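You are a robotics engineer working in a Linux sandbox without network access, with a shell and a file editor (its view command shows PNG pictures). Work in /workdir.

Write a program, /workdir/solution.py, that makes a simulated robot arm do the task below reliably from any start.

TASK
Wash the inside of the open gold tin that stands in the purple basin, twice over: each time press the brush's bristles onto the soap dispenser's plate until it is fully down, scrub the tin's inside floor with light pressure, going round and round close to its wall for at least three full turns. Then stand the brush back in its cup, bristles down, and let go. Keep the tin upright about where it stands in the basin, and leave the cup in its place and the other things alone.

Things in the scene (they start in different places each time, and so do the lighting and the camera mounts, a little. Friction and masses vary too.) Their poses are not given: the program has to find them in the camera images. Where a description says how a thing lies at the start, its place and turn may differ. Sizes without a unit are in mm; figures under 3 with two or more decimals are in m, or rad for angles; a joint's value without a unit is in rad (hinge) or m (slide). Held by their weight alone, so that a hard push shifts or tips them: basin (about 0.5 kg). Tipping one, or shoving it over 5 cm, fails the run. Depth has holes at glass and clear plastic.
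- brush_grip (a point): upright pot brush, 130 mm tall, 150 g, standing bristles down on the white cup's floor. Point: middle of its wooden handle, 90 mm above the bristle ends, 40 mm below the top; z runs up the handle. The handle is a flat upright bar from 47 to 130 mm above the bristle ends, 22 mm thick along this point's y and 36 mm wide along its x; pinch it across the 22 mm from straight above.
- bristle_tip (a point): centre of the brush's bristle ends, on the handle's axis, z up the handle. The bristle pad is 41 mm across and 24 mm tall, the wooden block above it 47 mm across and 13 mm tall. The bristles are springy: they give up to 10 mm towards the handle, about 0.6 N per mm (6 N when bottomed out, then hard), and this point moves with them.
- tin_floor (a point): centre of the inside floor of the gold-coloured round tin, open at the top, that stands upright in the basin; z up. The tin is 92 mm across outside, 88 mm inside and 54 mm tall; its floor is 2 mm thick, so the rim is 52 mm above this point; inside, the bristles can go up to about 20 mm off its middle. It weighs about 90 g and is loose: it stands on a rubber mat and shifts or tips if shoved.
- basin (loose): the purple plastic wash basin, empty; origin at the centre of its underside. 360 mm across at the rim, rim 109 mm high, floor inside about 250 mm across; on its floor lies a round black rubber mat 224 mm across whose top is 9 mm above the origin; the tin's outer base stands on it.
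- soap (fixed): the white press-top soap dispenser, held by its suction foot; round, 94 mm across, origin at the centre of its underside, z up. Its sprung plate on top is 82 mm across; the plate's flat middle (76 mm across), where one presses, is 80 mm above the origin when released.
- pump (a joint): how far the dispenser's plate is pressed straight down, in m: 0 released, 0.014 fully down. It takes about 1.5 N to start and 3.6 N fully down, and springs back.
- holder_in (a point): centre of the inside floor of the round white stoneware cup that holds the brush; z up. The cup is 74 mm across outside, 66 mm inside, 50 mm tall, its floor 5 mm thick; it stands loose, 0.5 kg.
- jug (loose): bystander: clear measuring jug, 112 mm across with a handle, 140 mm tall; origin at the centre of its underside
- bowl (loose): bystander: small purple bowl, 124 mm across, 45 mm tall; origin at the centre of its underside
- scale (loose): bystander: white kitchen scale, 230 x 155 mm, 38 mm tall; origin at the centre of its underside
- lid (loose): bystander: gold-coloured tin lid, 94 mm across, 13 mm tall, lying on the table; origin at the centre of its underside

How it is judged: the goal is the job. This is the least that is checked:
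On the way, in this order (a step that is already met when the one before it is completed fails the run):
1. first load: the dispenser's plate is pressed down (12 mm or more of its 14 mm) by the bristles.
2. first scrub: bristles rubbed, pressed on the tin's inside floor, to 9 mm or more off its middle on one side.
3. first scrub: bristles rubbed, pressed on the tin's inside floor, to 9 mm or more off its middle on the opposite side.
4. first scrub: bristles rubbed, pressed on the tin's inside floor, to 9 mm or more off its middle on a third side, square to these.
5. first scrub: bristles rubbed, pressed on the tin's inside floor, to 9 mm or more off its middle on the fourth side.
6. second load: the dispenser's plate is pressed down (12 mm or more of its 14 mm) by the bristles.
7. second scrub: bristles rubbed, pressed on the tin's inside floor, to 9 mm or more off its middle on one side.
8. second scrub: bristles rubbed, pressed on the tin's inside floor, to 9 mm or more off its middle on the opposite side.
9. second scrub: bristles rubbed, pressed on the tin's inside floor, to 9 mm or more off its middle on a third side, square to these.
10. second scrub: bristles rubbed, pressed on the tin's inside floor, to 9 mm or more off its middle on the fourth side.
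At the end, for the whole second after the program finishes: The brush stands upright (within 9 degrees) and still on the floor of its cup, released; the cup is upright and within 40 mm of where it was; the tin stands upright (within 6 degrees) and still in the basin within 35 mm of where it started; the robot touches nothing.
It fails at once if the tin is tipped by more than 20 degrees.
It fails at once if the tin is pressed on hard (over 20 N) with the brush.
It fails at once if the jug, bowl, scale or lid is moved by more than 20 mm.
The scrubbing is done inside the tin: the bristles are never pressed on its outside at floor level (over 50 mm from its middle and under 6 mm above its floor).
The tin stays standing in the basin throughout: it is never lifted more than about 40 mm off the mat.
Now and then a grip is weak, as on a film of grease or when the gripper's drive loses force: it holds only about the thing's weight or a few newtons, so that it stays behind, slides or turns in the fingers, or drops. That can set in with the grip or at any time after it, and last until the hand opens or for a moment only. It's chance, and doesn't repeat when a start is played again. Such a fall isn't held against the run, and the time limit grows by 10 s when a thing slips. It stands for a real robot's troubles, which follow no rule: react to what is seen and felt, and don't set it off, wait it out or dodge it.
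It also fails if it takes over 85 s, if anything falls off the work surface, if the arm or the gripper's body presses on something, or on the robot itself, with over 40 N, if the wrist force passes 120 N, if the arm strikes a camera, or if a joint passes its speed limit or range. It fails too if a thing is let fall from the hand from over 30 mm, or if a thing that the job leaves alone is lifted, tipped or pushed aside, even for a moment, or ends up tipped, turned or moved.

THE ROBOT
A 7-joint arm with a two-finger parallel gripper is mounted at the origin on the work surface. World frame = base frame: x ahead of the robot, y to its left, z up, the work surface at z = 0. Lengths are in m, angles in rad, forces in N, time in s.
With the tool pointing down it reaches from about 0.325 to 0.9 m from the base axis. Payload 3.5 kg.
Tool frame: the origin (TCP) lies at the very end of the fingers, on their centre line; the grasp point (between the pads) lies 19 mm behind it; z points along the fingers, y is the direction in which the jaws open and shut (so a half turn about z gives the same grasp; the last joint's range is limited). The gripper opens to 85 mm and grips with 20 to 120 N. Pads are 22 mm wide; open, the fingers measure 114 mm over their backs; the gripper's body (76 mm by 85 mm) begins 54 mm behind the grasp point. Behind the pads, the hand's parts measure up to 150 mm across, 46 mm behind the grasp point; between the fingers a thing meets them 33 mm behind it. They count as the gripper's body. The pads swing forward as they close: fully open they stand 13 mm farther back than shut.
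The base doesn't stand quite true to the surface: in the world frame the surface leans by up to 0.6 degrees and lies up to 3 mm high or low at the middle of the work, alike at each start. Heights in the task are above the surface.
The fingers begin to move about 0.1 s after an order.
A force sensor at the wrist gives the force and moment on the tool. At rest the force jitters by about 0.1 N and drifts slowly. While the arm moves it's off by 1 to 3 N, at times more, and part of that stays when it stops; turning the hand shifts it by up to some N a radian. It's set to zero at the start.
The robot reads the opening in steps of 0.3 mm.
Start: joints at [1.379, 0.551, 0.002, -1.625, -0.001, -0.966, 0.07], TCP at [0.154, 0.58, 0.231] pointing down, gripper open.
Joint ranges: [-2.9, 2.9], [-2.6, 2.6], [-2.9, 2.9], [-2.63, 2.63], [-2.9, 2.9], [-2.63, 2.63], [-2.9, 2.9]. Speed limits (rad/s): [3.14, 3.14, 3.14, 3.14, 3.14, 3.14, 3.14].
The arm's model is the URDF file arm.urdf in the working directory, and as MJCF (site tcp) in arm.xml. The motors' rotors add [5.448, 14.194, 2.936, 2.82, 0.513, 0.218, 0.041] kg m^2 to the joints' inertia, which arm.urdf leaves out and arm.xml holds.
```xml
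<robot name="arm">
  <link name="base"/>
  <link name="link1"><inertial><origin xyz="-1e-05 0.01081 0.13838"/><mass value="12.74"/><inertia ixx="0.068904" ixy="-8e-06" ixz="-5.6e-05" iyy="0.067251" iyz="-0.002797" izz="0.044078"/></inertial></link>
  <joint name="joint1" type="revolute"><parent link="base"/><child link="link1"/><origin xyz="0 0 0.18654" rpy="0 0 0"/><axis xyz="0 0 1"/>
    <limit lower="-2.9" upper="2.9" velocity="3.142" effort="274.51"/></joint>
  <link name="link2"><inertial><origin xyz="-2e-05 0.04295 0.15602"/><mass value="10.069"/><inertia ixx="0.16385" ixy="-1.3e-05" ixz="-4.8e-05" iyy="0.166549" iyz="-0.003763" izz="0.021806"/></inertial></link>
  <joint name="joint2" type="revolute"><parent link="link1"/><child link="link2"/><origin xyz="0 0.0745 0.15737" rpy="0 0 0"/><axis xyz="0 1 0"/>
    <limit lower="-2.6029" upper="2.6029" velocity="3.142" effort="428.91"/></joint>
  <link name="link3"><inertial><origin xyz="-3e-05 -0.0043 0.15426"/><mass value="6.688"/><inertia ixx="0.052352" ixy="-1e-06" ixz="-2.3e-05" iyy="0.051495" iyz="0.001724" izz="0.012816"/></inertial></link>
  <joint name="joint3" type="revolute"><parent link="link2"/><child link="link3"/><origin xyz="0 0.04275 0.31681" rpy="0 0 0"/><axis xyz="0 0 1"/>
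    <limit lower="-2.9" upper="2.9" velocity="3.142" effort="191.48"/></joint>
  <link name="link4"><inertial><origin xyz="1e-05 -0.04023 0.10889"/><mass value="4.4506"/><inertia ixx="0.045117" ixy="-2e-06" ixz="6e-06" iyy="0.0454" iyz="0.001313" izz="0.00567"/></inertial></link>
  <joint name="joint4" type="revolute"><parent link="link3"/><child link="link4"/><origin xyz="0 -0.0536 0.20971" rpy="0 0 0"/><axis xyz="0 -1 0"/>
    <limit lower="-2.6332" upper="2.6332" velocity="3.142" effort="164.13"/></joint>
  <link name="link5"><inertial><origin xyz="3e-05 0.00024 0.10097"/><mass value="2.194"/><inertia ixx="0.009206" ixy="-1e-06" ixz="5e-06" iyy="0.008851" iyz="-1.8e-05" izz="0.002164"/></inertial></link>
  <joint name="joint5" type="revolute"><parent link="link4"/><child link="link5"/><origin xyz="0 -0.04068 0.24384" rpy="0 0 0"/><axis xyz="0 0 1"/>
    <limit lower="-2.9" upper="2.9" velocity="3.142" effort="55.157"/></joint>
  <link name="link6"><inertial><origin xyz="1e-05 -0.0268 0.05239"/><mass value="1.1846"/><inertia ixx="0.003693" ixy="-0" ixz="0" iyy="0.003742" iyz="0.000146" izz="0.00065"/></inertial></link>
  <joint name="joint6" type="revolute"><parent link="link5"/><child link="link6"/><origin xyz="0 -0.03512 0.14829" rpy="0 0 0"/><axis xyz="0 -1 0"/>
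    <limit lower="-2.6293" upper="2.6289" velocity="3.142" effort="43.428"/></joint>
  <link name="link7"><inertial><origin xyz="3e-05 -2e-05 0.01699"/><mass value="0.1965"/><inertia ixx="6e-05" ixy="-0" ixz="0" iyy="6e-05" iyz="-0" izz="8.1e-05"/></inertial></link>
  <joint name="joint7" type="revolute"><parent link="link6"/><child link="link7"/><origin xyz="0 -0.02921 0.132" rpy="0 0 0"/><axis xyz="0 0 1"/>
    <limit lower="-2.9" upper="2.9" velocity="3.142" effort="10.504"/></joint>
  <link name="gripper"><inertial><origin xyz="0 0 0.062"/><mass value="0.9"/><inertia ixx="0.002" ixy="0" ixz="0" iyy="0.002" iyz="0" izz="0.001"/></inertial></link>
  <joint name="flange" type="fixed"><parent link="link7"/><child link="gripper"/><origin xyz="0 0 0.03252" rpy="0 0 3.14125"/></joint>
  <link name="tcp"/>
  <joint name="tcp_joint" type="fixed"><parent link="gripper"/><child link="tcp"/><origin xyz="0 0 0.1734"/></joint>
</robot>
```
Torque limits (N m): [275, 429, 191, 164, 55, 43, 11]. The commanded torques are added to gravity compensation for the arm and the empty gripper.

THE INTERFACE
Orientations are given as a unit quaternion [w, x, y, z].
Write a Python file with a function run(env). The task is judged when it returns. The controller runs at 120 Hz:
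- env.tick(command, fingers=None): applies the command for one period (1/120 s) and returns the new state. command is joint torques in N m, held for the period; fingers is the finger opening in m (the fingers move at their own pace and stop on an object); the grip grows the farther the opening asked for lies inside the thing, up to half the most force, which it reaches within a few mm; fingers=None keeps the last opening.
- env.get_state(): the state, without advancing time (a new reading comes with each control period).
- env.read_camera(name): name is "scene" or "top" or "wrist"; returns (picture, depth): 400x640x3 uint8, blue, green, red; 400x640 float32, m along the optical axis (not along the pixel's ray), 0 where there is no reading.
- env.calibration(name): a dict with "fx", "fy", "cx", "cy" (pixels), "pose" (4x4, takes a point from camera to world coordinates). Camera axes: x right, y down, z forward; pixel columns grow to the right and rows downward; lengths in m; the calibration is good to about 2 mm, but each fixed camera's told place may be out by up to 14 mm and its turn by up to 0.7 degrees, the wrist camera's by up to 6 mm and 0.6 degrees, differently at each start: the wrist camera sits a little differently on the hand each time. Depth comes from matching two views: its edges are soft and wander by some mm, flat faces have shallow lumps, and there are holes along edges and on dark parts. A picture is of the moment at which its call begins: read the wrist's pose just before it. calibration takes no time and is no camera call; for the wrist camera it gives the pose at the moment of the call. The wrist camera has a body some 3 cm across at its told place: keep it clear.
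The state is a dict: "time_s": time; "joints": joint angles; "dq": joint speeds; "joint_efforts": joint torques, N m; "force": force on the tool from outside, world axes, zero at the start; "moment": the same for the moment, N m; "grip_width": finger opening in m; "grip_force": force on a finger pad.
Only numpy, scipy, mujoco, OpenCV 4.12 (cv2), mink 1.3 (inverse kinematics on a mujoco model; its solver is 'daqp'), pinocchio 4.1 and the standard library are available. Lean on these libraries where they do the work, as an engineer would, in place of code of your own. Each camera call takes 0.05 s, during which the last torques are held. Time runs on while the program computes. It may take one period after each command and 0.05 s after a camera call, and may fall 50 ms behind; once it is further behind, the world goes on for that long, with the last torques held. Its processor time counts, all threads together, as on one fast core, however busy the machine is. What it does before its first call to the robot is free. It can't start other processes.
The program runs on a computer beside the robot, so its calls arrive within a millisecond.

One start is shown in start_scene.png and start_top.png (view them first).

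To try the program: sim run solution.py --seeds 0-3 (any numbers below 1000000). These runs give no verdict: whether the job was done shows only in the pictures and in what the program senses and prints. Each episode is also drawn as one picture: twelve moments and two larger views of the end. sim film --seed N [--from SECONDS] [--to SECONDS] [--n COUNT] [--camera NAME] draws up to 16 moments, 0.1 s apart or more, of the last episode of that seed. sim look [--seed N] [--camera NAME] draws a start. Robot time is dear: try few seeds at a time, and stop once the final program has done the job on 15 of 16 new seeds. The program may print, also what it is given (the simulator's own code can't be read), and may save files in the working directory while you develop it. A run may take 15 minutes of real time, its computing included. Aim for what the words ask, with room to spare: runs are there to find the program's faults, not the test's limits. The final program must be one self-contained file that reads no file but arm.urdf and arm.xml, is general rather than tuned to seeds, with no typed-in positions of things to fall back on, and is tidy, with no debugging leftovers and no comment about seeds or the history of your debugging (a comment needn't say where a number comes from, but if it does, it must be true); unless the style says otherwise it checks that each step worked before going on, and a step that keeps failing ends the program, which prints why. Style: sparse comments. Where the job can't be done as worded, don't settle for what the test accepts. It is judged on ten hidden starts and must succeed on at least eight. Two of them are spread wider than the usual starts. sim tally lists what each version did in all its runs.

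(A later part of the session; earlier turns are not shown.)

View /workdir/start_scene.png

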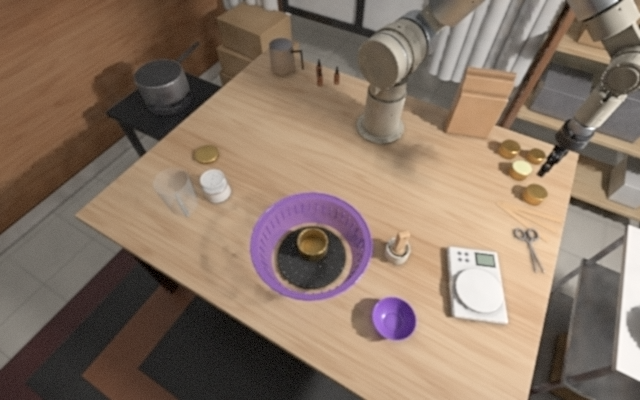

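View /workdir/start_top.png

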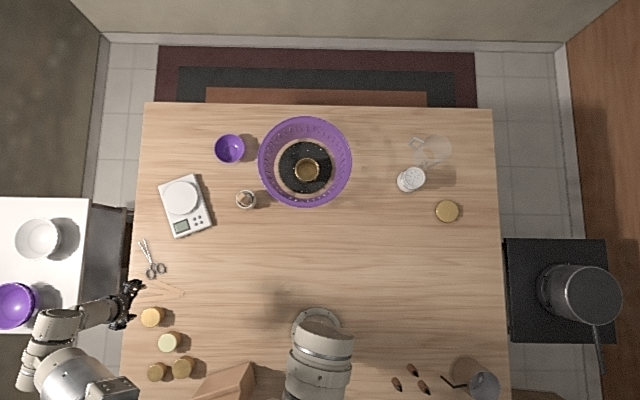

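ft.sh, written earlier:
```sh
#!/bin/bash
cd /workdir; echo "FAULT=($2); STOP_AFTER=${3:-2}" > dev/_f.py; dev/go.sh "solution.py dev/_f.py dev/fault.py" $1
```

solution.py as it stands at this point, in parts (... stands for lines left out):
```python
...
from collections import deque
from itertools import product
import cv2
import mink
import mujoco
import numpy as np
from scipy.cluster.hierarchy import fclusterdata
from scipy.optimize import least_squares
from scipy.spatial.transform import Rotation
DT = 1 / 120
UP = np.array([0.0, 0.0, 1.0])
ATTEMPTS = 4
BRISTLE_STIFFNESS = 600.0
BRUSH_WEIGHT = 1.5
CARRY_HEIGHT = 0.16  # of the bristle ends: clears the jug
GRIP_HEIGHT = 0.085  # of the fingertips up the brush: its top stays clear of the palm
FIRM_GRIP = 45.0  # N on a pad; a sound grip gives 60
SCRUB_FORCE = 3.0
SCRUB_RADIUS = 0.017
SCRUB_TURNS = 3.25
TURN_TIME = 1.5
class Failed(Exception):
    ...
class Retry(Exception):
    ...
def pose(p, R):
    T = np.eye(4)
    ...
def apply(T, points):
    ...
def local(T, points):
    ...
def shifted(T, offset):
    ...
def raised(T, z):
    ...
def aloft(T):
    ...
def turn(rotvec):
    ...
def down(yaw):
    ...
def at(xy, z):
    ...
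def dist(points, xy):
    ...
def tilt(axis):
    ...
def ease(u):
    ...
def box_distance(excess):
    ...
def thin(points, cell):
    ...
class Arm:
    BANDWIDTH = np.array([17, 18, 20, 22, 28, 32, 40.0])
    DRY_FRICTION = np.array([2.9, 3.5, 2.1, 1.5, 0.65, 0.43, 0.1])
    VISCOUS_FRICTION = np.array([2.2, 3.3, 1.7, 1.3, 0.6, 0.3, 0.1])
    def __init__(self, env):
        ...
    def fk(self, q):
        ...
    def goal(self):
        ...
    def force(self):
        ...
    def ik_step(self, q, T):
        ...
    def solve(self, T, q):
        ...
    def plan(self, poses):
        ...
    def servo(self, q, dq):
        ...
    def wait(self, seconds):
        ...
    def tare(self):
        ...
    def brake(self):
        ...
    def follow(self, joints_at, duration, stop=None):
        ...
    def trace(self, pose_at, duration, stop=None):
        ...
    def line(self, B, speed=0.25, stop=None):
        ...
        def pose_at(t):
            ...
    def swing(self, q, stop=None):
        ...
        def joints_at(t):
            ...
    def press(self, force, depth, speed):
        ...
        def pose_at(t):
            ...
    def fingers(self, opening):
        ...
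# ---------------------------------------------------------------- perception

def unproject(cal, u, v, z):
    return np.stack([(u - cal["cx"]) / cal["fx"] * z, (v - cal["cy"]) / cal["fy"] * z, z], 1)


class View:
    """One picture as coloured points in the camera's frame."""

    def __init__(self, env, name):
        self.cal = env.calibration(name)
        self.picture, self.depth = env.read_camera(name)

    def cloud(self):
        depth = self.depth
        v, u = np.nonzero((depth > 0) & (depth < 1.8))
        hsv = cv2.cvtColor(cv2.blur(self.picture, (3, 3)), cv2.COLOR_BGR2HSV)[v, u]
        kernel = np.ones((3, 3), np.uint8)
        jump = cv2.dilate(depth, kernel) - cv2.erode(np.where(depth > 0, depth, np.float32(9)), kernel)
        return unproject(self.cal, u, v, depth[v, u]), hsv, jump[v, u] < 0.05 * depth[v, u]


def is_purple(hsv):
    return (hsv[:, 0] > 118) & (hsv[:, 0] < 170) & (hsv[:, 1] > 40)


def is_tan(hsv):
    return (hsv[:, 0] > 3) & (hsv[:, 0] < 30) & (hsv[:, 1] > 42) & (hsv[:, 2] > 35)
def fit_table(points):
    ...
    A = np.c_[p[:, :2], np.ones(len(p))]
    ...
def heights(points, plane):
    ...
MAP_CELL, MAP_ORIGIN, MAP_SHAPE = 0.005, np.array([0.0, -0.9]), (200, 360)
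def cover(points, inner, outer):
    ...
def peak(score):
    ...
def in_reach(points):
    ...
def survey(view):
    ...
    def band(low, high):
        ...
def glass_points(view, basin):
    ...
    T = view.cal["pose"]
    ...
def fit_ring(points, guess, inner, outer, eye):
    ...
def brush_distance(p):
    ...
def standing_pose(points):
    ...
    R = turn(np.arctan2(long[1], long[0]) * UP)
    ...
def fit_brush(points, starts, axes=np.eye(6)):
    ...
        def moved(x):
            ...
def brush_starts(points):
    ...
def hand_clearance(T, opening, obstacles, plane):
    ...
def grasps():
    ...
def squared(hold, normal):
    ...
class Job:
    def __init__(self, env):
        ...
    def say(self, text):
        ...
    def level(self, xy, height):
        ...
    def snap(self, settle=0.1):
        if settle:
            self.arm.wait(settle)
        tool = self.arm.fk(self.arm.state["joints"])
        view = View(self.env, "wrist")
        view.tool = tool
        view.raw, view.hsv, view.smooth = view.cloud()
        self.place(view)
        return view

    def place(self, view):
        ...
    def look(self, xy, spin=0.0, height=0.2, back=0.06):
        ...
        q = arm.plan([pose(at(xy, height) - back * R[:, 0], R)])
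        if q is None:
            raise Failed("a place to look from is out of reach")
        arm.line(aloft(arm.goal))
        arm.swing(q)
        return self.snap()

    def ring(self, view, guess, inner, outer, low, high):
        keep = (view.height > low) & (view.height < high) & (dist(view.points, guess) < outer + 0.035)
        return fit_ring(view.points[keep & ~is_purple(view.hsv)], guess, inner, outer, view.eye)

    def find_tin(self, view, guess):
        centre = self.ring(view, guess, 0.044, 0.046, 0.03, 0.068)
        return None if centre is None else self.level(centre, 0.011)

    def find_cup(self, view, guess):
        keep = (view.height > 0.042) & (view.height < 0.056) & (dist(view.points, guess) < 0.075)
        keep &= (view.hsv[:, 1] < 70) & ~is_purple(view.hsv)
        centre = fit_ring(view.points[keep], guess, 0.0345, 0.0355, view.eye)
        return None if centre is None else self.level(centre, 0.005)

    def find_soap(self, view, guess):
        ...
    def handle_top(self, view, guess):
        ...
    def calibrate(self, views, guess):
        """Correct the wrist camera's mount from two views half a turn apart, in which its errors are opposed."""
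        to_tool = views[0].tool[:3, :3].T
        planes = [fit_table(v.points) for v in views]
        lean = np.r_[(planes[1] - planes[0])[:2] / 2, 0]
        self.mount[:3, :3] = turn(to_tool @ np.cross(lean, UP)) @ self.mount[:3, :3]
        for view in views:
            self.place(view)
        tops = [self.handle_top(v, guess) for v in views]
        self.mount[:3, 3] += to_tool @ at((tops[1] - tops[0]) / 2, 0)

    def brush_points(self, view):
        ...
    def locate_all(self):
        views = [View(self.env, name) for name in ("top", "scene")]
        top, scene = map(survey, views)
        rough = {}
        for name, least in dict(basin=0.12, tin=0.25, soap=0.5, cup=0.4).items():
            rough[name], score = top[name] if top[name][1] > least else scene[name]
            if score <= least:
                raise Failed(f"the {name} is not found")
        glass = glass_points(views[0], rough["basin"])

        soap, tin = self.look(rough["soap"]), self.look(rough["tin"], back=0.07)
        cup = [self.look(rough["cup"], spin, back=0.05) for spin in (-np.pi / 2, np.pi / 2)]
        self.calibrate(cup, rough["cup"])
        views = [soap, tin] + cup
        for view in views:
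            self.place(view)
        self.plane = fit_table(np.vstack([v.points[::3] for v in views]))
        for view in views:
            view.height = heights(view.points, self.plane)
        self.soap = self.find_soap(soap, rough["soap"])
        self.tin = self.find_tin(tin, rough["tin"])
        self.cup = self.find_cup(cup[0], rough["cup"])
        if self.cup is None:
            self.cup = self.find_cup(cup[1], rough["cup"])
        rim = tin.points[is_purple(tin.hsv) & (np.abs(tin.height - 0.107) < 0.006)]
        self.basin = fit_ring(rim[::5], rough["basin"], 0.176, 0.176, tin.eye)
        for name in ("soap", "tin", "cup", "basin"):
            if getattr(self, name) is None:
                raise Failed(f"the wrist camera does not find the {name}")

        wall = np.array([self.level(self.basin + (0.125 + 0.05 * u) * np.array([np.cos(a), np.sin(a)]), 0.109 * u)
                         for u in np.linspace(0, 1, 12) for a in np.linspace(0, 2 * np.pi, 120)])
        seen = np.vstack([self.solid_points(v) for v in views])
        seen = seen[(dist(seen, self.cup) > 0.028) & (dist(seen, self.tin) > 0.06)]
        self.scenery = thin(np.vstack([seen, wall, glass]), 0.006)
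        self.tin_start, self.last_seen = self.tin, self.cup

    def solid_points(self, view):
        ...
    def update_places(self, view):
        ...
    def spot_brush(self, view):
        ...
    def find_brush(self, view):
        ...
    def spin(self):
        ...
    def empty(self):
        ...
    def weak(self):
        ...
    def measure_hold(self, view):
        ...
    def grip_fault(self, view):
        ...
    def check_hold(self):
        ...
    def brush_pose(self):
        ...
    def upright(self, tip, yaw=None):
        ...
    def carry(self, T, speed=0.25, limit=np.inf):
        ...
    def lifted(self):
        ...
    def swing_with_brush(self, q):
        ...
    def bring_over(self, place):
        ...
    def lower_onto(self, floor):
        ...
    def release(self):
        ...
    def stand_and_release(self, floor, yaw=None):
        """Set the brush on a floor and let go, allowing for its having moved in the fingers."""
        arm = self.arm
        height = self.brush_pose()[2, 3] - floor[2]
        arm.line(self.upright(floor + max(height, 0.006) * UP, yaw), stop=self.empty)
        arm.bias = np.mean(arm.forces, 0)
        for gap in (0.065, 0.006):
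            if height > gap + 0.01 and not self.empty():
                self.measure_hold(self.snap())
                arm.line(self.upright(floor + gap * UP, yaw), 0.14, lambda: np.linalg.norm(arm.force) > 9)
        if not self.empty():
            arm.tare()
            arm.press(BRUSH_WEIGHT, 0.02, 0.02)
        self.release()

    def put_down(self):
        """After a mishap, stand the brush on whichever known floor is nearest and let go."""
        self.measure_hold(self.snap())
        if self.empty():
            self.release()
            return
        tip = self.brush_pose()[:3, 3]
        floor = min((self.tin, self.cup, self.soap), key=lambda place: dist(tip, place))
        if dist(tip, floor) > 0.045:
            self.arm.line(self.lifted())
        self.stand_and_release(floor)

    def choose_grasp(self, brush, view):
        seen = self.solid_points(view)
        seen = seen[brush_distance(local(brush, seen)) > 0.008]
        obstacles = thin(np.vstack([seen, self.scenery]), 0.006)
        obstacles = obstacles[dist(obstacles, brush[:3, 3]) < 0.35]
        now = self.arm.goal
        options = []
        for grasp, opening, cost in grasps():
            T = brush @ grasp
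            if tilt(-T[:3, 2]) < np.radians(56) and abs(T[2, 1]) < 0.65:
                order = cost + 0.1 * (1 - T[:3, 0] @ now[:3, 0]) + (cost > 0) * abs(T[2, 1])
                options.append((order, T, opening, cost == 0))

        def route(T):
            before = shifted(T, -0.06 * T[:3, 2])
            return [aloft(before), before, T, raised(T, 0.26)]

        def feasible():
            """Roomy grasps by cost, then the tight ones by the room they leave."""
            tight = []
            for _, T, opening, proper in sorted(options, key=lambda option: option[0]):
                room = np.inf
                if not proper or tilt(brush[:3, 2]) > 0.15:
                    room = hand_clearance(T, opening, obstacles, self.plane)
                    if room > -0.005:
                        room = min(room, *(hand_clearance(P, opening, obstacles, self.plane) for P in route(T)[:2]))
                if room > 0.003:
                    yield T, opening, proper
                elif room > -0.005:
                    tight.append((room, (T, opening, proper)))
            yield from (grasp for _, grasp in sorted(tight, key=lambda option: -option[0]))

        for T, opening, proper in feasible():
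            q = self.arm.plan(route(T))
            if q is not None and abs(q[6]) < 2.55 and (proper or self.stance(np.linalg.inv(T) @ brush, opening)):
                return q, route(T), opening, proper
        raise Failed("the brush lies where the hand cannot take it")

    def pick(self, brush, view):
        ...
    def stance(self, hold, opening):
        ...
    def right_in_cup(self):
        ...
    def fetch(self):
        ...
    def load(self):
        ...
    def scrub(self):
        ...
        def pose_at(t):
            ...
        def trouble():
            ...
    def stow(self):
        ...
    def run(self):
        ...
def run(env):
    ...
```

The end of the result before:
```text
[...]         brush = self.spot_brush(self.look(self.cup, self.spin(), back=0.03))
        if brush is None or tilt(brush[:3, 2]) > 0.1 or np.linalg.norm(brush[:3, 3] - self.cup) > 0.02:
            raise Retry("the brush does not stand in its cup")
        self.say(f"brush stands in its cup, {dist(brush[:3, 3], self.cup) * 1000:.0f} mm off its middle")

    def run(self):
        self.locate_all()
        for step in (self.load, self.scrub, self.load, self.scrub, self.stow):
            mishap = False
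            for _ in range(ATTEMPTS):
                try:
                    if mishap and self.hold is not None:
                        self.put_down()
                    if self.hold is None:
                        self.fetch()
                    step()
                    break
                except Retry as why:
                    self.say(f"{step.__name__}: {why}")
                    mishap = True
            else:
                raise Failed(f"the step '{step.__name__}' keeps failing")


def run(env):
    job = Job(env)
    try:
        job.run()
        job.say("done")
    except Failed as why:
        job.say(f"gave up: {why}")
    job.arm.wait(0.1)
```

```bash
cd /workdir; python3 - <<'E'
exec(open('dev/ed.py').read())
rep('''    """One picture as coloured points in the camera's frame."""

''','')
rep('''    def cloud(self):
''','''    def cloud(self):
        """Points in the camera's frame, their colours, and which of them lie off the depth's edges."""
''')
rep('''def is_purple(hsv):''','''class WristView(View):
    def __init__(self, env, tool):
        super().__init__(env, "wrist")
        self.tool = tool
        self.raw, self.hsv, self.smooth = self.cloud()

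    def place(self, mount, plane):
        self.eye = apply(self.tool, mount[:3, 3])
        self.in_tool = apply(mount, self.raw)
        self.points = apply(self.tool, self.in_tool)
        self.height = heights(self.points, plane)
        return self


def is_purple(hsv):''')
between('        tool = self.arm.fk(self.arm.state["joints"])',"    def look(",'''        return WristView(self.env, self.arm.fk(self.arm.state["joints"])).place(self.mount, self.plane)

''')
between("    def ring(self","    def find_cup",'''    def find_tin(self, view, guess):
        keep = (view.height > 0.03) & (view.height < 0.068) & (dist(view.points, guess) < 0.081)
        centre = fit_ring(view.points[keep & ~is_purple(view.hsv)], guess, 0.044, 0.046, view.eye)
        return None if centre is None else self.level(centre, 0.011)

''')
rep('''        for view in views:
            self.place(view)
        tops = [self.handle_top(v, guess) for v in views]
''','''        tops = [self.handle_top(v.place(self.mount, self.plane), guess) for v in views]
''')
rep('''        for view in views:
            self.place(view)
        self.plane = fit_table(np.vstack([v.points[::3] for v in views]))
        for view in views:
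            view.height = heights(view.points, self.plane)
''','''        self.plane = fit_table(np.vstack([v.place(self.mount, self.plane).points[::3] for v in views]))
        for view in views:
            view.place(self.mount, self.plane)
''')
rep("        seen = seen[(dist(seen, self.cup) > 0.028) & (dist(seen, self.tin) > 0.06)]\n","""        brush = dist(seen, self.cup) < np.where(heights(seen, self.plane) > 0.056, 0.042, 0.028)
        seen = seen[~brush & (dist(seen, self.tin) > 0.06)]
""")
rep("        now = self.arm.goal\n        options = []\n","        now = self.arm.goal\n        at_home = tilt(brush[:3, 2]) < 0.15 and dist(brush[:3, 3], self.cup) < 0.02\n        options = []\n")
rep("                if not proper or tilt(brush[:3, 2]) > 0.15:","                if not (proper and at_home):")
rep('''                self.measure_hold(self.snap())
                self.first_hold = self.hold
''','''                self.measure_hold(self.snap())  # a fallen brush settles in the fingers as it lifts off
                self.first_hold = self.hold
''')
save()
E
python3 -m pyflakes solution.py 2>/dev/null; dev/ft.sh 5 "12.45,12.75,0.035"; dev/ft.sh 3 "18.6,18.9,0.035"
```

```text
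seed 5: ran (32.0 s, 1.0 s of it while the program computed)
  peaks (forces smoothed over 0.04 s; joint_speed as a share of its limit): {'wrist_N': 3.69, 'joint_speed': 0.77}
  printed:
      8.7 s  brush at [0.432 0.341 0.003] axis [0. 0. 1.]
      8.7 s  grasp z [ 0.  0. -1.] (np.float64(0.044), True) q [ 0.75  0.53 -0.01 -1.8   0.   -0.81 -0.76]
     12.0 s  brush in hand
     12.8 s  load: the grip has failed
     15.1 s  brush at [0.412 0.345 0.025] axis [ 0.79 -0.03  0.61]
     15.1 s  grasp z [-0.39  0.02 -0.92] (np.float64(0.0492), np.False_) q [ 0.31  0.71  0.41 -1.38 -0.01 -1.4  -2.43]
     27.6 s  brush at [0.433 0.344 0.003] axis [0. 0. 1.]
     27.6 s  grasp z [ 0.  0. -1.] (np.float64(0.044), True) q [ 0.74  0.53  0.01 -1.8  -0.   -0.81 -0.84]
     30.5 s  brush in hand
     30.5 s  gave up: test over
seed 5 drawn, picture: /workdir/pics/film_25_5.png
1 run
seed 3: ran (23.22 s, 0.57 s of it while the program computed)
  peaks (forces smoothed over 0.04 s; joint_speed as a share of its limit): {'wrist_N': 3.48, 'joint_speed': 0.77}
  printed:
      7.8 s  brush at [ 0.516 -0.389  0.003] axis [0. 0. 1.]
      7.8 s  grasp z [ 0.  0. -1.] (np.float64(0.044), True) q [-0.58  0.67 -0.01 -1.52  0.01 -0.95 -0.06]
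     11.5 s  brush in hand
     17.2 s  plate pressed 14.0 mm with 5.1 N
     19.2 s  scrub: the brush has left the hand
     21.6 s  brush at [ 0.643 -0.152  0.155] axis [-0.34  0.2  -0.92]
     21.6 s  gave up: the brush lies where the hand cannot take it
seed 3 drawn, picture: /workdir/pics/film_26_3.png
1 run
```

View /workdir/pics/film_26_3.png

View /workdir/pics/film_25_5.png

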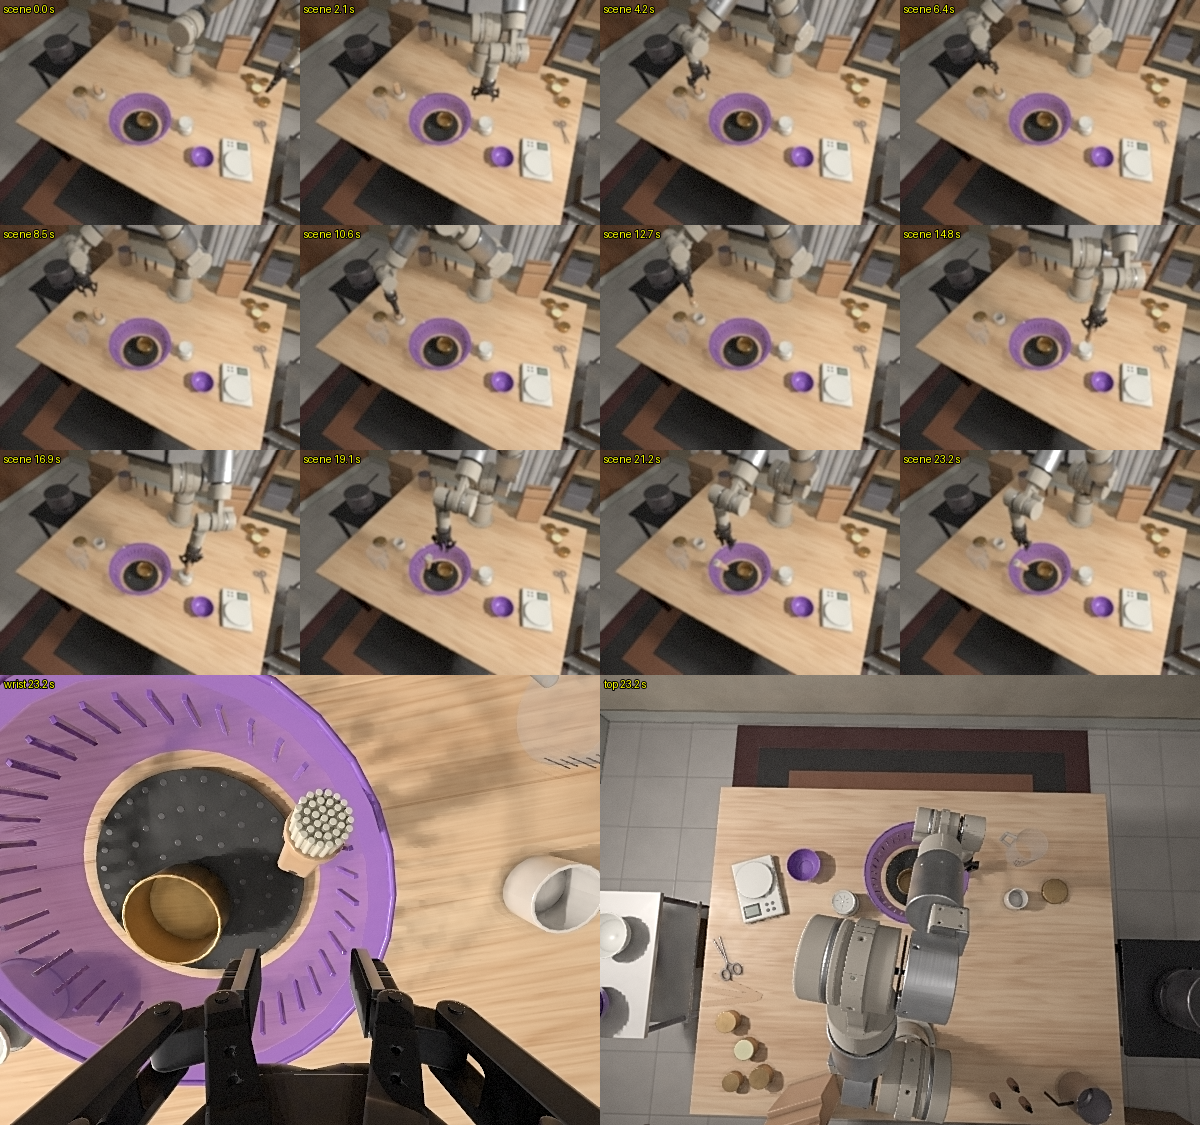

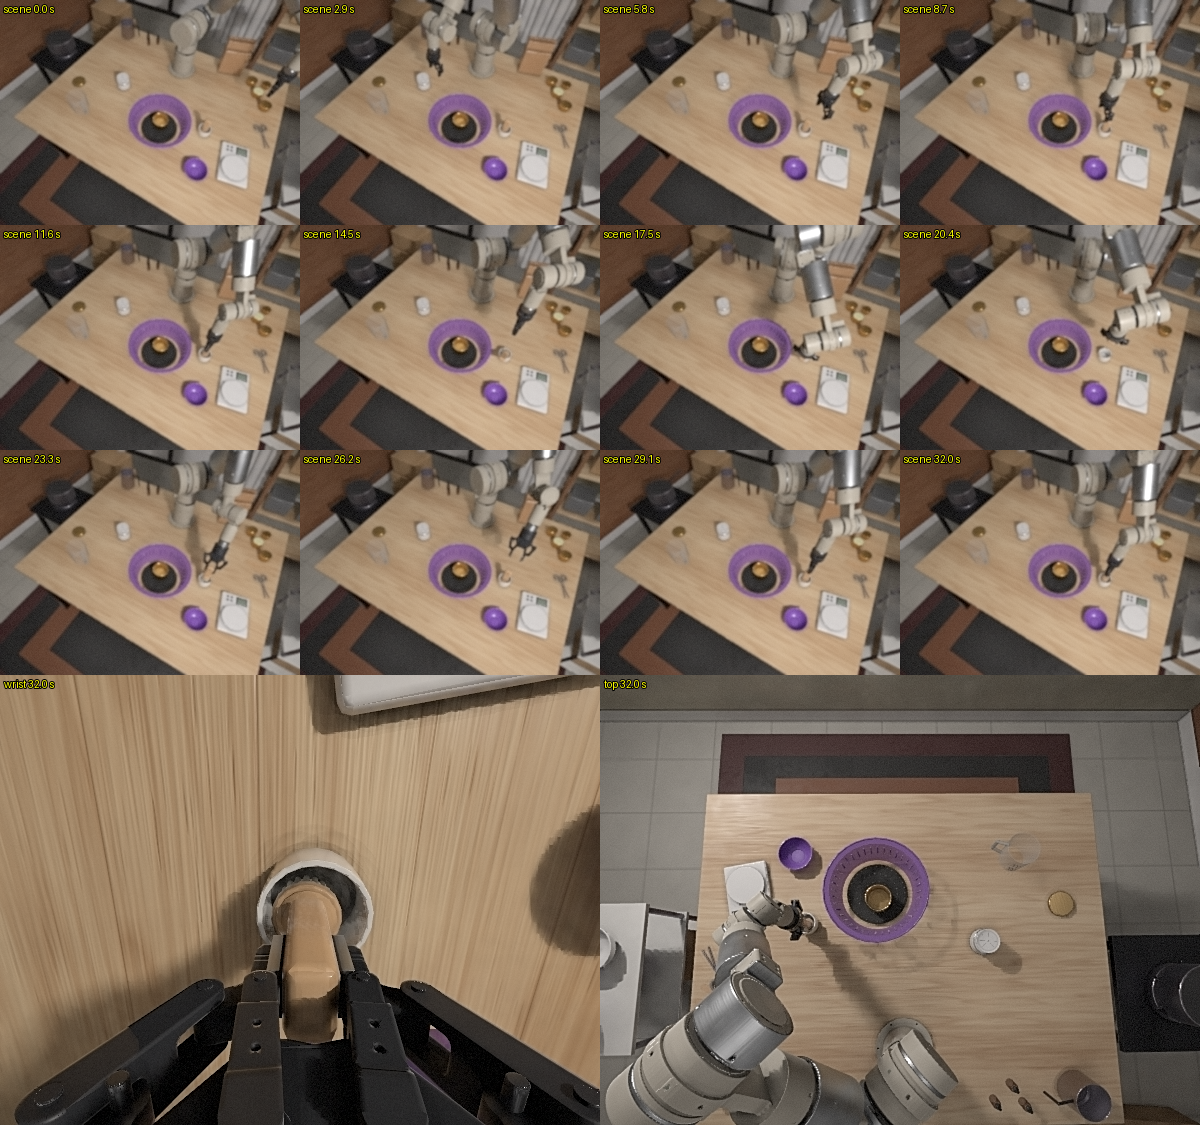

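```bash
cd /workdir; sed -n '1,/^class Job/p' solution.py; awk 'length>120{print FILENAME": "FNR": "length}' solution.py
```

```text
"""Wash the gold tin twice with the pot brush, then stand the brush back in its cup."""
from collections import deque
from itertools import product

import cv2
import mink
import mujoco
import numpy as np
from scipy.cluster.hierarchy import fclusterdata
from scipy.optimize import least_squares
from scipy.spatial.transform import Rotation

DT = 1 / 120
UP = np.array([0.0, 0.0, 1.0])
ATTEMPTS = 4

BRISTLE_STIFFNESS = 600.0
BRUSH_WEIGHT = 1.5
CARRY_HEIGHT = 0.16  # of the bristle ends: clears the jug
GRIP_HEIGHT = 0.085  # of the fingertips up the brush: its top stays clear of the palm
FIRM_GRIP = 45.0  # N on a pad; a sound grip gives 60
SCRUB_FORCE = 3.0
SCRUB_RADIUS = 0.017
SCRUB_TURNS = 3.25
TURN_TIME = 1.5


class Failed(Exception):
    """The job cannot go on."""


class Retry(Exception):
    """A step did not work; the brush is taken up afresh and the step repeated."""


# ---------------------------------------------------------------- geometry

def pose(p, R):
    T = np.eye(4)
    T[:3, :3], T[:3, 3] = R, p
    return T


def apply(T, points):
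    return points @ T[:3, :3].T + T[:3, 3]


def local(T, points):
    return (points - T[:3, 3]) @ T[:3, :3]


def shifted(T, offset):
    return pose(T[:3, 3] + offset, T[:3, :3])


def raised(T, z):
    return shifted(T, max(0.0, z - T[2, 3]) * UP)


def aloft(T):
    """The tool pose, raised until the empty hand clears everything on the table."""
    return raised(T, 0.19 + 0.07 * np.sin(tilt(-T[:3, 2])))


def turn(rotvec):
    return Rotation.from_rotvec(rotvec).as_matrix()


def down(yaw):
    return turn(yaw * UP) @ np.diag([1.0, -1.0, -1.0])


def at(xy, z):
    return np.array([xy[0], xy[1], z])


def dist(points, xy):
    return np.hypot(points[..., 0] - xy[0], points[..., 1] - xy[1])


def tilt(axis):
    return np.arccos(np.clip(axis[2], -1, 1))


def ease(u):
    u = min(max(u, 0.0), 1.0)
    return u ** 3 * (10 - 15 * u + 6 * u * u)


def box_distance(excess):
    """Signed distance to a box, from each point's excess over the half sizes."""
    return np.linalg.norm(np.maximum(excess, 0), axis=1) + np.minimum(excess.max(1), 0)


def thin(points, cell):
    key = np.round(points / cell).astype(np.int64) @ [1 << 40, 1 << 20, 1]
    return points[np.unique(key, return_index=True)[1]]


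# ---------------------------------------------------------------- arm

class Arm:
    BANDWIDTH = np.array([17, 18, 20, 22, 28, 32, 40.0])
    DRY_FRICTION = np.array([2.9, 3.5, 2.1, 1.5, 0.65, 0.43, 0.1])
    VISCOUS_FRICTION = np.array([2.2, 3.3, 1.7, 1.3, 0.6, 0.3, 0.1])

    def __init__(self, env):
        self.env = env
        self.model = mujoco.MjModel.from_xml_path("arm.xml")
        self.model.opt.gravity[:] = 0
        self.model.opt.disableflags |= mujoco.mjtDisableBit.mjDSBL_CONSTRAINT
        self.data = mujoco.MjData(self.model)
        self.config = mink.Configuration(self.model)
        self.task = mink.FrameTask("tcp", "site", position_cost=1.0, orientation_cost=0.5)
        self.elbow = mink.PostureTask(self.model, cost=[0, 0, 0.003, 0, 0, 0, 0])
        self.limits = [mink.ConfigurationLimit(self.model, min_distance_from_limits=0.06)]
        self.state = env.get_state()
        self.q, self.dq = self.state["joints"].copy(), np.zeros(7)
        self.motors, self.previous = self.q.copy(), self.state
        self.integral = np.zeros(7)
        self.opening = None
        self.forces = deque([np.zeros(3)], maxlen=6)
        self.bias = np.zeros(3)

    def fk(self, q):
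        self.data.qpos[:] = q
        mujoco.mj_kinematics(self.model, self.data)
        return pose(self.data.site_xpos[0], self.data.site_xmat[0].reshape(3, 3))

    @property
    def goal(self):
        return self.fk(self.q)

    @property
    def force(self):
        return np.mean(self.forces, 0) - self.bias

    def ik_step(self, q, T):
        self.config.update(q)
        self.task.set_target(mink.SE3.from_matrix(T))
        self.elbow.set_target(q)
        return mink.solve_ik(self.config, [self.task, self.elbow], 1.0, "daqp", 1e-7, limits=self.limits)

    def solve(self, T, q):
        for _ in range(30):
            step = self.ik_step(q, T)
            size = np.abs(step).max()
            q = q + step / max(1.0, size / 0.5)
            if size < 1e-4:
                break
        reached = np.abs(self.fk(q) - T).max() < 5e-4
        return q if reached and q[1] < 1.5 and q[3] > -2.5 and -2.1 < q[5] < -0.2 else None

    def plan(self, poses):
        """Joints for the first pose, from which the others can be reached along straight lines."""
        heading = np.arctan2(poses[0][1, 3], poses[0][0, 3])
        seeds = [np.array([heading, 0.5, 0, -1.8, 0, -0.85, spin]) for spin in (0, -1.8, 1.8)]
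        for seed in sorted(seeds, key=lambda s: abs(s[6] - self.q[6])):
            first = q = self.solve(poses[0], seed)
            for T in poses[1:]:
                if q is not None:
                    previous, q = q, self.solve(T, q)
                    if q is not None and np.abs(q - previous).max() > 0.8:
                        q = None
            if q is not None:
                return first
        return None

    def servo(self, q, dq):
        """One control period of computed-torque control towards the joints q."""
        state, d, w = self.state, self.data, self.BANDWIDTH
        # The joints are springy: quick feedback uses the motors' integrated speeds, slow feedback the links' angles.
        elapsed = state["time_s"] - self.previous["time_s"]
        self.motors += (state["dq"] + self.previous["dq"]) / 2 * min(elapsed, 0.1)
        self.motors += (state["joints"] - self.motors) * (1 - np.exp(-6 * elapsed))
        error = q - dq * DT - self.motors
        self.integral = np.clip(self.integral + 4 * error * DT, -0.01, 0.01)
        d.qpos[:], d.qvel[:] = state["joints"], dq
        d.qacc[:] = (np.clip((dq - self.dq) / DT, -12, 12) + w ** 2 * (error + self.integral)
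                     + 1.5 * w * (self.dq - state["dq"]))
        mujoco.mj_inverse(self.model, d)
        friction = self.DRY_FRICTION * np.tanh(dq / 0.008) + self.VISCOUS_FRICTION * dq
        self.q, self.dq, self.previous = q, dq, state
        self.state = self.env.tick(d.qfrc_inverse + friction, self.opening)
        self.forces.append(self.state["force"])

    def wait(self, seconds):
        self.state = self.env.get_state()
        for _ in range(round(seconds / DT)):
            self.servo(self.q, np.zeros(7))

    def tare(self):
        self.wait(0.2)
        self.bias = np.mean(self.forces, 0)

    def brake(self):
        now = self.env.get_state()
        self.q, self.state = self.q + self.dq * (now["time_s"] - self.state["time_s"]), now
        for dq in np.linspace(self.dq, 0, 4 + int(np.abs(self.dq).max() * 36))[1:]:
            self.servo(self.q + dq * DT, dq)

    def follow(self, joints_at, duration, stop=None):
        """Track joints_at(t); returns False if stop() cut the motion short."""
        self.state = self.env.get_state()
        start, t = self.state["time_s"], 0.0
        while t < duration:
            before, t = t, self.state["time_s"] - start + DT
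            dq = (joints_at(min(t, duration)) - self.q) / (t - before)
            dq /= max(1.0, np.abs(dq).max() / 2.6)
            self.servo(self.q + dq * (t - before), dq)
            if stop and stop():
                self.brake()
                return False
            self.state = self.env.get_state()
        return True

    def trace(self, pose_at, duration, stop=None):
        return self.follow(lambda t: self.q + self.ik_step(self.q, pose_at(t)), duration, stop)

    def line(self, B, speed=0.25, stop=None):
        A = self.goal
        offset = B[:3, 3] - A[:3, 3]
        rotvec = Rotation.from_matrix(B[:3, :3] @ A[:3, :3].T).as_rotvec()
        length, angle = np.linalg.norm(offset), np.linalg.norm(rotvec)
        if length < 3e-4 and angle < 3e-3:
            return True
        duration = max(0.3, length / speed, 2.2 * length ** 0.5, angle / 0.7, angle ** 0.5)

        def pose_at(t):
            u = ease(t / duration)
            return pose(A[:3, 3] + u * offset, turn(u * rotvec) @ A[:3, :3])
        return self.trace(pose_at, duration, stop)

    def swing(self, q, stop=None):
        """Move in joint space, arched so that the tool does not sag on the way."""
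        start, middle = self.q, (self.q + q) / 2
        A, B = self.fk(start), self.fk(q)
        arch = self.ik_step(middle, raised(self.fk(middle), (A[2, 3] + B[2, 3]) / 2))
        length, angle = np.linalg.norm(B[:3, 3] - A[:3, 3]), np.abs(q - start).max() + np.abs(arch).max()
        duration = max(0.4, length / 0.45, 2.3 * length ** 0.5, angle / 1.3, 1.3 * angle ** 0.5)

        def joints_at(t):
            u = ease(t / duration)
            return start + u * (q - start) + 4 * u * (1 - u) * arch
        return self.follow(joints_at, duration, stop)

    def press(self, force, depth, speed):
        """Creep down until the tool is pushed up by the force; False if it never is."""
        A = self.goal

        def pose_at(t):
            return shifted(A, -speed * (t - 0.08 * (1 - np.exp(-t / 0.08))) * UP)
        return not self.trace(pose_at, depth / speed + 0.08, lambda: self.force[2] > force)

    def fingers(self, opening):
        self.opening = opening
        widths = deque(maxlen=10)
        self.wait(0.15)
        for _ in range(120):
            self.wait(DT)
            widths.append(self.state["grip_width"])
            if len(widths) == widths.maxlen and np.ptp(widths) < 5e-4:
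                break


# ---------------------------------------------------------------- perception

def unproject(cal, u, v, z):
    return np.stack([(u - cal["cx"]) / cal["fx"] * z, (v - cal["cy"]) / cal["fy"] * z, z], 1)


class View:
    def __init__(self, env, name):
        self.cal = env.calibration(name)
        self.picture, self.depth = env.read_camera(name)

    def cloud(self):
        """Points in the camera's frame, their colours, and which of them lie off the depth's edges."""
        depth = self.depth
        v, u = np.nonzero((depth > 0) & (depth < 1.8))
        hsv = cv2.cvtColor(cv2.blur(self.picture, (3, 3)), cv2.COLOR_BGR2HSV)[v, u]
        kernel = np.ones((3, 3), np.uint8)
        jump = cv2.dilate(depth, kernel) - cv2.erode(np.where(depth > 0, depth, np.float32(9)), kernel)
        return unproject(self.cal, u, v, depth[v, u]), hsv, jump[v, u] < 0.05 * depth[v, u]


class WristView(View):
    def __init__(self, env, tool):
        super().__init__(env, "wrist")
        self.tool = tool
        self.raw, self.hsv, self.smooth = self.cloud()

    def place(self, mount, plane):
        self.eye = apply(self.tool, mount[:3, 3])
        self.in_tool = apply(mount, self.raw)
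        self.points = apply(self.tool, self.in_tool)
        self.height = heights(self.points, plane)
        return self


def is_purple(hsv):
    return (hsv[:, 0] > 118) & (hsv[:, 0] < 170) & (hsv[:, 1] > 40)


def is_tan(hsv):
    return (hsv[:, 0] > 3) & (hsv[:, 0] < 30) & (hsv[:, 1] > 42) & (hsv[:, 2] > 35)


def fit_table(points):
    """Coefficients of z = a x + b y + c for the work surface."""
    p = points[::7]
    p = p[np.abs(p[:, 2]) < 0.04]
    A = np.c_[p[:, :2], np.ones(len(p))]
    plane = np.array([0, 0, np.median(p[:, 2])])
    for band in (0.015, 0.008, 0.005, 0.003, 0.002):
        keep = np.abs(A @ plane - p[:, 2]) < band
        plane = np.linalg.lstsq(A[keep], p[keep, 2], rcond=None)[0]
    return plane


def heights(points, plane):
    return points[..., 2] - points[..., :2] @ plane[:2] - plane[2]


MAP_CELL, MAP_ORIGIN, MAP_SHAPE = 0.005, np.array([0.0, -0.9]), (200, 360)


def cover(points, inner, outer):
    """For each cell of a map of the table, the share of a ring around it that the points fill."""
    cells = np.round((points[:, :2] - MAP_ORIGIN) / MAP_CELL).astype(int)
    cells = cells[((cells >= 0) & (cells < MAP_SHAPE)).all(1)]
    filled = np.zeros(MAP_SHAPE, np.float32)
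    filled[cells[:, 0], cells[:, 1]] = 1
    n = int(outer / MAP_CELL) + 1
    r = np.hypot(*np.mgrid[-n:n + 1, -n:n + 1]) * MAP_CELL
    ring = ((r >= inner) & (r <= outer)).astype(np.float32)
    return cv2.filter2D(filled, -1, ring / ring.sum(), borderType=cv2.BORDER_CONSTANT)


def peak(score):
    cell = np.unravel_index(np.argmax(score), score.shape)
    return MAP_ORIGIN + MAP_CELL * np.array(cell), float(score[cell])


def in_reach(points):
    reach = dist(points, (0, 0))
    return (reach > 0.25) & (reach < 1.0) & (points[:, 0] > 0.1)


def survey(view):
    """Rough place and match score of each thing, from a fixed camera."""
    p, hsv, _ = view.cloud()
    p = apply(view.cal["pose"], p)
    keep = in_reach(p) & (p[:, 2] > -0.05) & (p[:, 2] < 0.2)
    p, hsv = p[keep], hsv[keep]
    h = heights(p, fit_table(p))
    purple = is_purple(hsv)

    def band(low, high):
        return (h > low) & (h < high)

    basin = peak(cover(p[purple & band(0.08, 0.125)], 0.168, 0.184))
    off = dist(p, basin[0])
    tin = peak(cover(p[(off < 0.12) & ~purple & band(0.028, 0.075)], 0.038, 0.049))
    outside = (off > 0.185) & ~purple
    plate = p[outside & (hsv[:, 1] < 70) & band(0.068, 0.092)]
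    soap = peak(cover(plate, 0, 0.038) - cover(plate, 0.052, 0.07))
    top = p[outside & band(0.11, 0.15)]
    rim = cover(p[outside & band(0.02, 0.06)], 0.025, 0.045)
    cup = peak((cover(top, 0, 0.014) - 3 * cover(top, 0.032, 0.055)) * np.minimum(1, rim / 0.2))
    return dict(basin=basin, tin=tin, soap=soap, cup=cup)


def glass_points(view, basin):
    """The jug gives no depth: columns of its height wherever a fixed camera sees a large hole."""
    holes = cv2.morphologyEx((view.depth == 0).astype(np.uint8), cv2.MORPH_OPEN, np.ones((4, 4), np.uint8))
    v, u = np.nonzero(holes)
    T = view.cal["pose"]
    rays = unproject(view.cal, u, v, np.ones(len(u))) @ T[:3, :3].T
    p = T[:3, 3] + rays * (0.07 - T[2, 3]) / rays[:, 2:]
    p = thin(p[in_reach(p) & (dist(p, basin) > 0.2)], 0.01)
    return np.vstack([p + dz * UP for dz in np.linspace(-0.06, 0.075, 8)])


def fit_ring(points, guess, inner, outer, eye):
    """Centre of an upright round wall, of which the camera at eye sees the far inside and near outside."""
    points = thin(points, 0.0015)
    centre = guess[:2]
    for scale in (0.008, 0.003, 0.001):
        if len(points) < 40:
            return None
        facing = ((points[:, :2] - centre) * (eye[:2] - points[:, :2])).sum(1) > 0
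        radius = np.where(facing, outer, inner)
        centre = least_squares(lambda c: dist(points, c) - radius, centre, loss="cauchy", f_scale=scale).x
    on = points[np.abs(dist(points, centre) - radius) < 0.003, :2] - centre
    sectors = np.unique(np.floor(np.arctan2(on[:, 1], on[:, 0]) / np.radians(15)))
    return centre if len(sectors) >= 9 else None


def brush_distance(p):
    """Signed distance to the brush, in the frame of its bristle tip."""
    r, z = np.hypot(p[:, 0], p[:, 1]), p[:, 2]
    handle = box_distance(np.abs(p - [0, 0, 0.08]) - [0.0106, 0.004, 0.043]) - 0.007
    neck = np.maximum(np.abs(z - 0.041) - 0.006, (r + z - 0.0576) * 0.707)
    block = box_distance(np.c_[r - 0.0228, np.abs(z - 0.0305) - 0.0065])
    bristles = box_distance(np.c_[r - 0.0205, np.abs(z - 0.012) - 0.012])
    return np.minimum(np.minimum(handle, neck), np.minimum(block, bristles))


def standing_pose(points):
    """Pose of an upright brush, from the top face of its handle."""
    top = np.percentile(points[:, 2], 97)
    face = points[points[:, 2] > top - 0.0035]
    long = np.linalg.eigh(np.cov(face[:, :2].T))[1][:, 1]
    R = turn(np.arctan2(long[1], long[0]) * UP)
    middle = R @ np.percentile(face @ R, [3, 97], axis=0).mean(0)
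    return pose(at(middle, np.median(face[:, 2]) - 0.13), R)


def fit_brush(points, starts, axes=np.eye(6)):
    """Best brush pose and which points lie on it; axes are the turns and shifts allowed."""
    middle = 0.08 * UP
    sample = points[::len(points) // 400 + 1]
    best, best_cost = None, np.inf
    for start in starts:
        def moved(x):
            x = x @ axes
            R = turn(x[:3] / 0.05)
            return start @ pose(middle - R @ middle + x[3:], R)

        x = np.zeros(len(axes))
        for scale in (0.004, 0.001):
            fit = least_squares(lambda x: np.r_[brush_distance(local(moved(x), sample)), 0.02 * x], x,
                                loss="cauchy", f_scale=scale, x_scale=0.01, max_nfev=15, ftol=1e-3)
            x = fit.x
        if fit.cost < best_cost:
            best, best_cost = moved(x), fit.cost
    return best, np.abs(brush_distance(local(best, points))) < 0.002


def brush_starts(points):
    """First guesses for a loose brush: standing, or along the points' long direction."""
    top = points[points[:, 2] > np.percentile(points[:, 2], 98) - 0.006].mean(0)
    starts = [pose(top - 0.128 * UP, turn(yaw * UP)) for yaw in np.arange(3) * np.pi / 3]
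    long = np.linalg.eigh(np.cov(points.T))[1][:, 2]
    for axis in (long, -long):
        side = np.cross(UP + 1e-3, axis)
        side /= np.linalg.norm(side)
        R = np.c_[side, np.cross(axis, side), axis]
        end = points.mean(0) + axis * np.percentile((points - points.mean(0)) @ axis, 99)
        starts += [pose(end - 0.13 * axis - 0.008 * UP, R @ turn(roll * UP)) for roll in (0, np.pi / 2)]
    return starts


# ---------------------------------------------------------------- grasps

def hand_clearance(T, opening, obstacles, plane):
    """Least distance from the hand, its camera and the wrist to the obstacles and the table."""
    half = opening / 2
    boxes = np.array([  # centres and half sizes in the tool frame
        [0, half + 0.004, -0.007, 0.011, 0.004, 0.006],
        [0, -half - 0.004, -0.007, 0.011, 0.004, 0.006],
        [0, half + 0.007, -0.028, 0.011, 0.007, 0.017],
        [0, -half - 0.007, -0.028, 0.011, 0.007, 0.017],
        [0, 0, -0.057, 0.014, half + 0.033, 0.012],
        [0, 0, -0.094, 0.019, 0.066, 0.026],
        [0, 0, -0.135, 0.038, 0.043, 0.062],
        [0.065, 0, -0.145, 0.035, 0.022, 0.022],
        [0, 0, -0.29, 0.06, 0.06, 0.1]])
    signs = np.array(list(product((-1, 1), repeat=3)))
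    corners = (boxes[:, None, :3] + signs * boxes[:, None, 3:]).reshape(-1, 3)
    least = heights(apply(T, corners), plane).min()
    p = local(T, obstacles)
    p = p[(np.abs(p[:, 0] - 0.02) < 0.105) & (np.abs(p[:, 1]) < 0.09) & (p[:, 2] < 0.01)]
    if len(p):
        least = min(least, *(box_distance(np.abs(p - b[:3]) - b[3:]).min() for b in boxes))
    return least


def grasps():
    """Tool poses in the brush's frame, each with its finger opening and a cost.

    Those of cost 0 come from straight above the handle; the others serve to pick up a fallen brush.
    """
    for roll in np.radians(np.arange(0, 360, 15)):
        width = 0.014 + 2 * (0.0106 * abs(np.sin(roll)) + 0.004 * abs(np.cos(roll)))
        half_depth = 0.007 + 0.0106 * abs(np.cos(roll)) + 0.004 * abs(np.sin(roll))
        askew = abs(np.sin(2 * roll))
        if askew < 1e-6:
            yield pose(GRIP_HEIGHT * UP, down(roll)), width + 0.022, float(abs(np.sin(roll)) > 0.5)
        for slant, depth in product(np.radians([30, 44, 56, 68, 78, 88]), (0.012, 0.006, 0.001)):
            palm = (0.047 - depth - half_depth * np.sin(slant)) / np.cos(slant)
            for side, along in product((-1, 1), {min(palm, 0.035), min(palm, 0.055)}):
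                R = down(roll) @ turn([0, side * slant, 0])
                cost = 1.2 + slant - 40 * depth + 0.3 * askew + 0.1 * side + 5 * along
                yield pose((0.13 - along) * UP + depth * R[:, 2], R), width + 0.014, cost


def squared(hold, normal):
    """The brush's pose in the hand once the closing pads have turned a face of its handle to them."""
    jaw = hold[1, :3] * np.sign(hold[1, :3] @ normal)
    return hold @ pose(np.zeros(3), turn(np.arctan2(np.cross(normal, jaw)[2], normal @ jaw) * UP))


# ---------------------------------------------------------------- the job

class Job:
```

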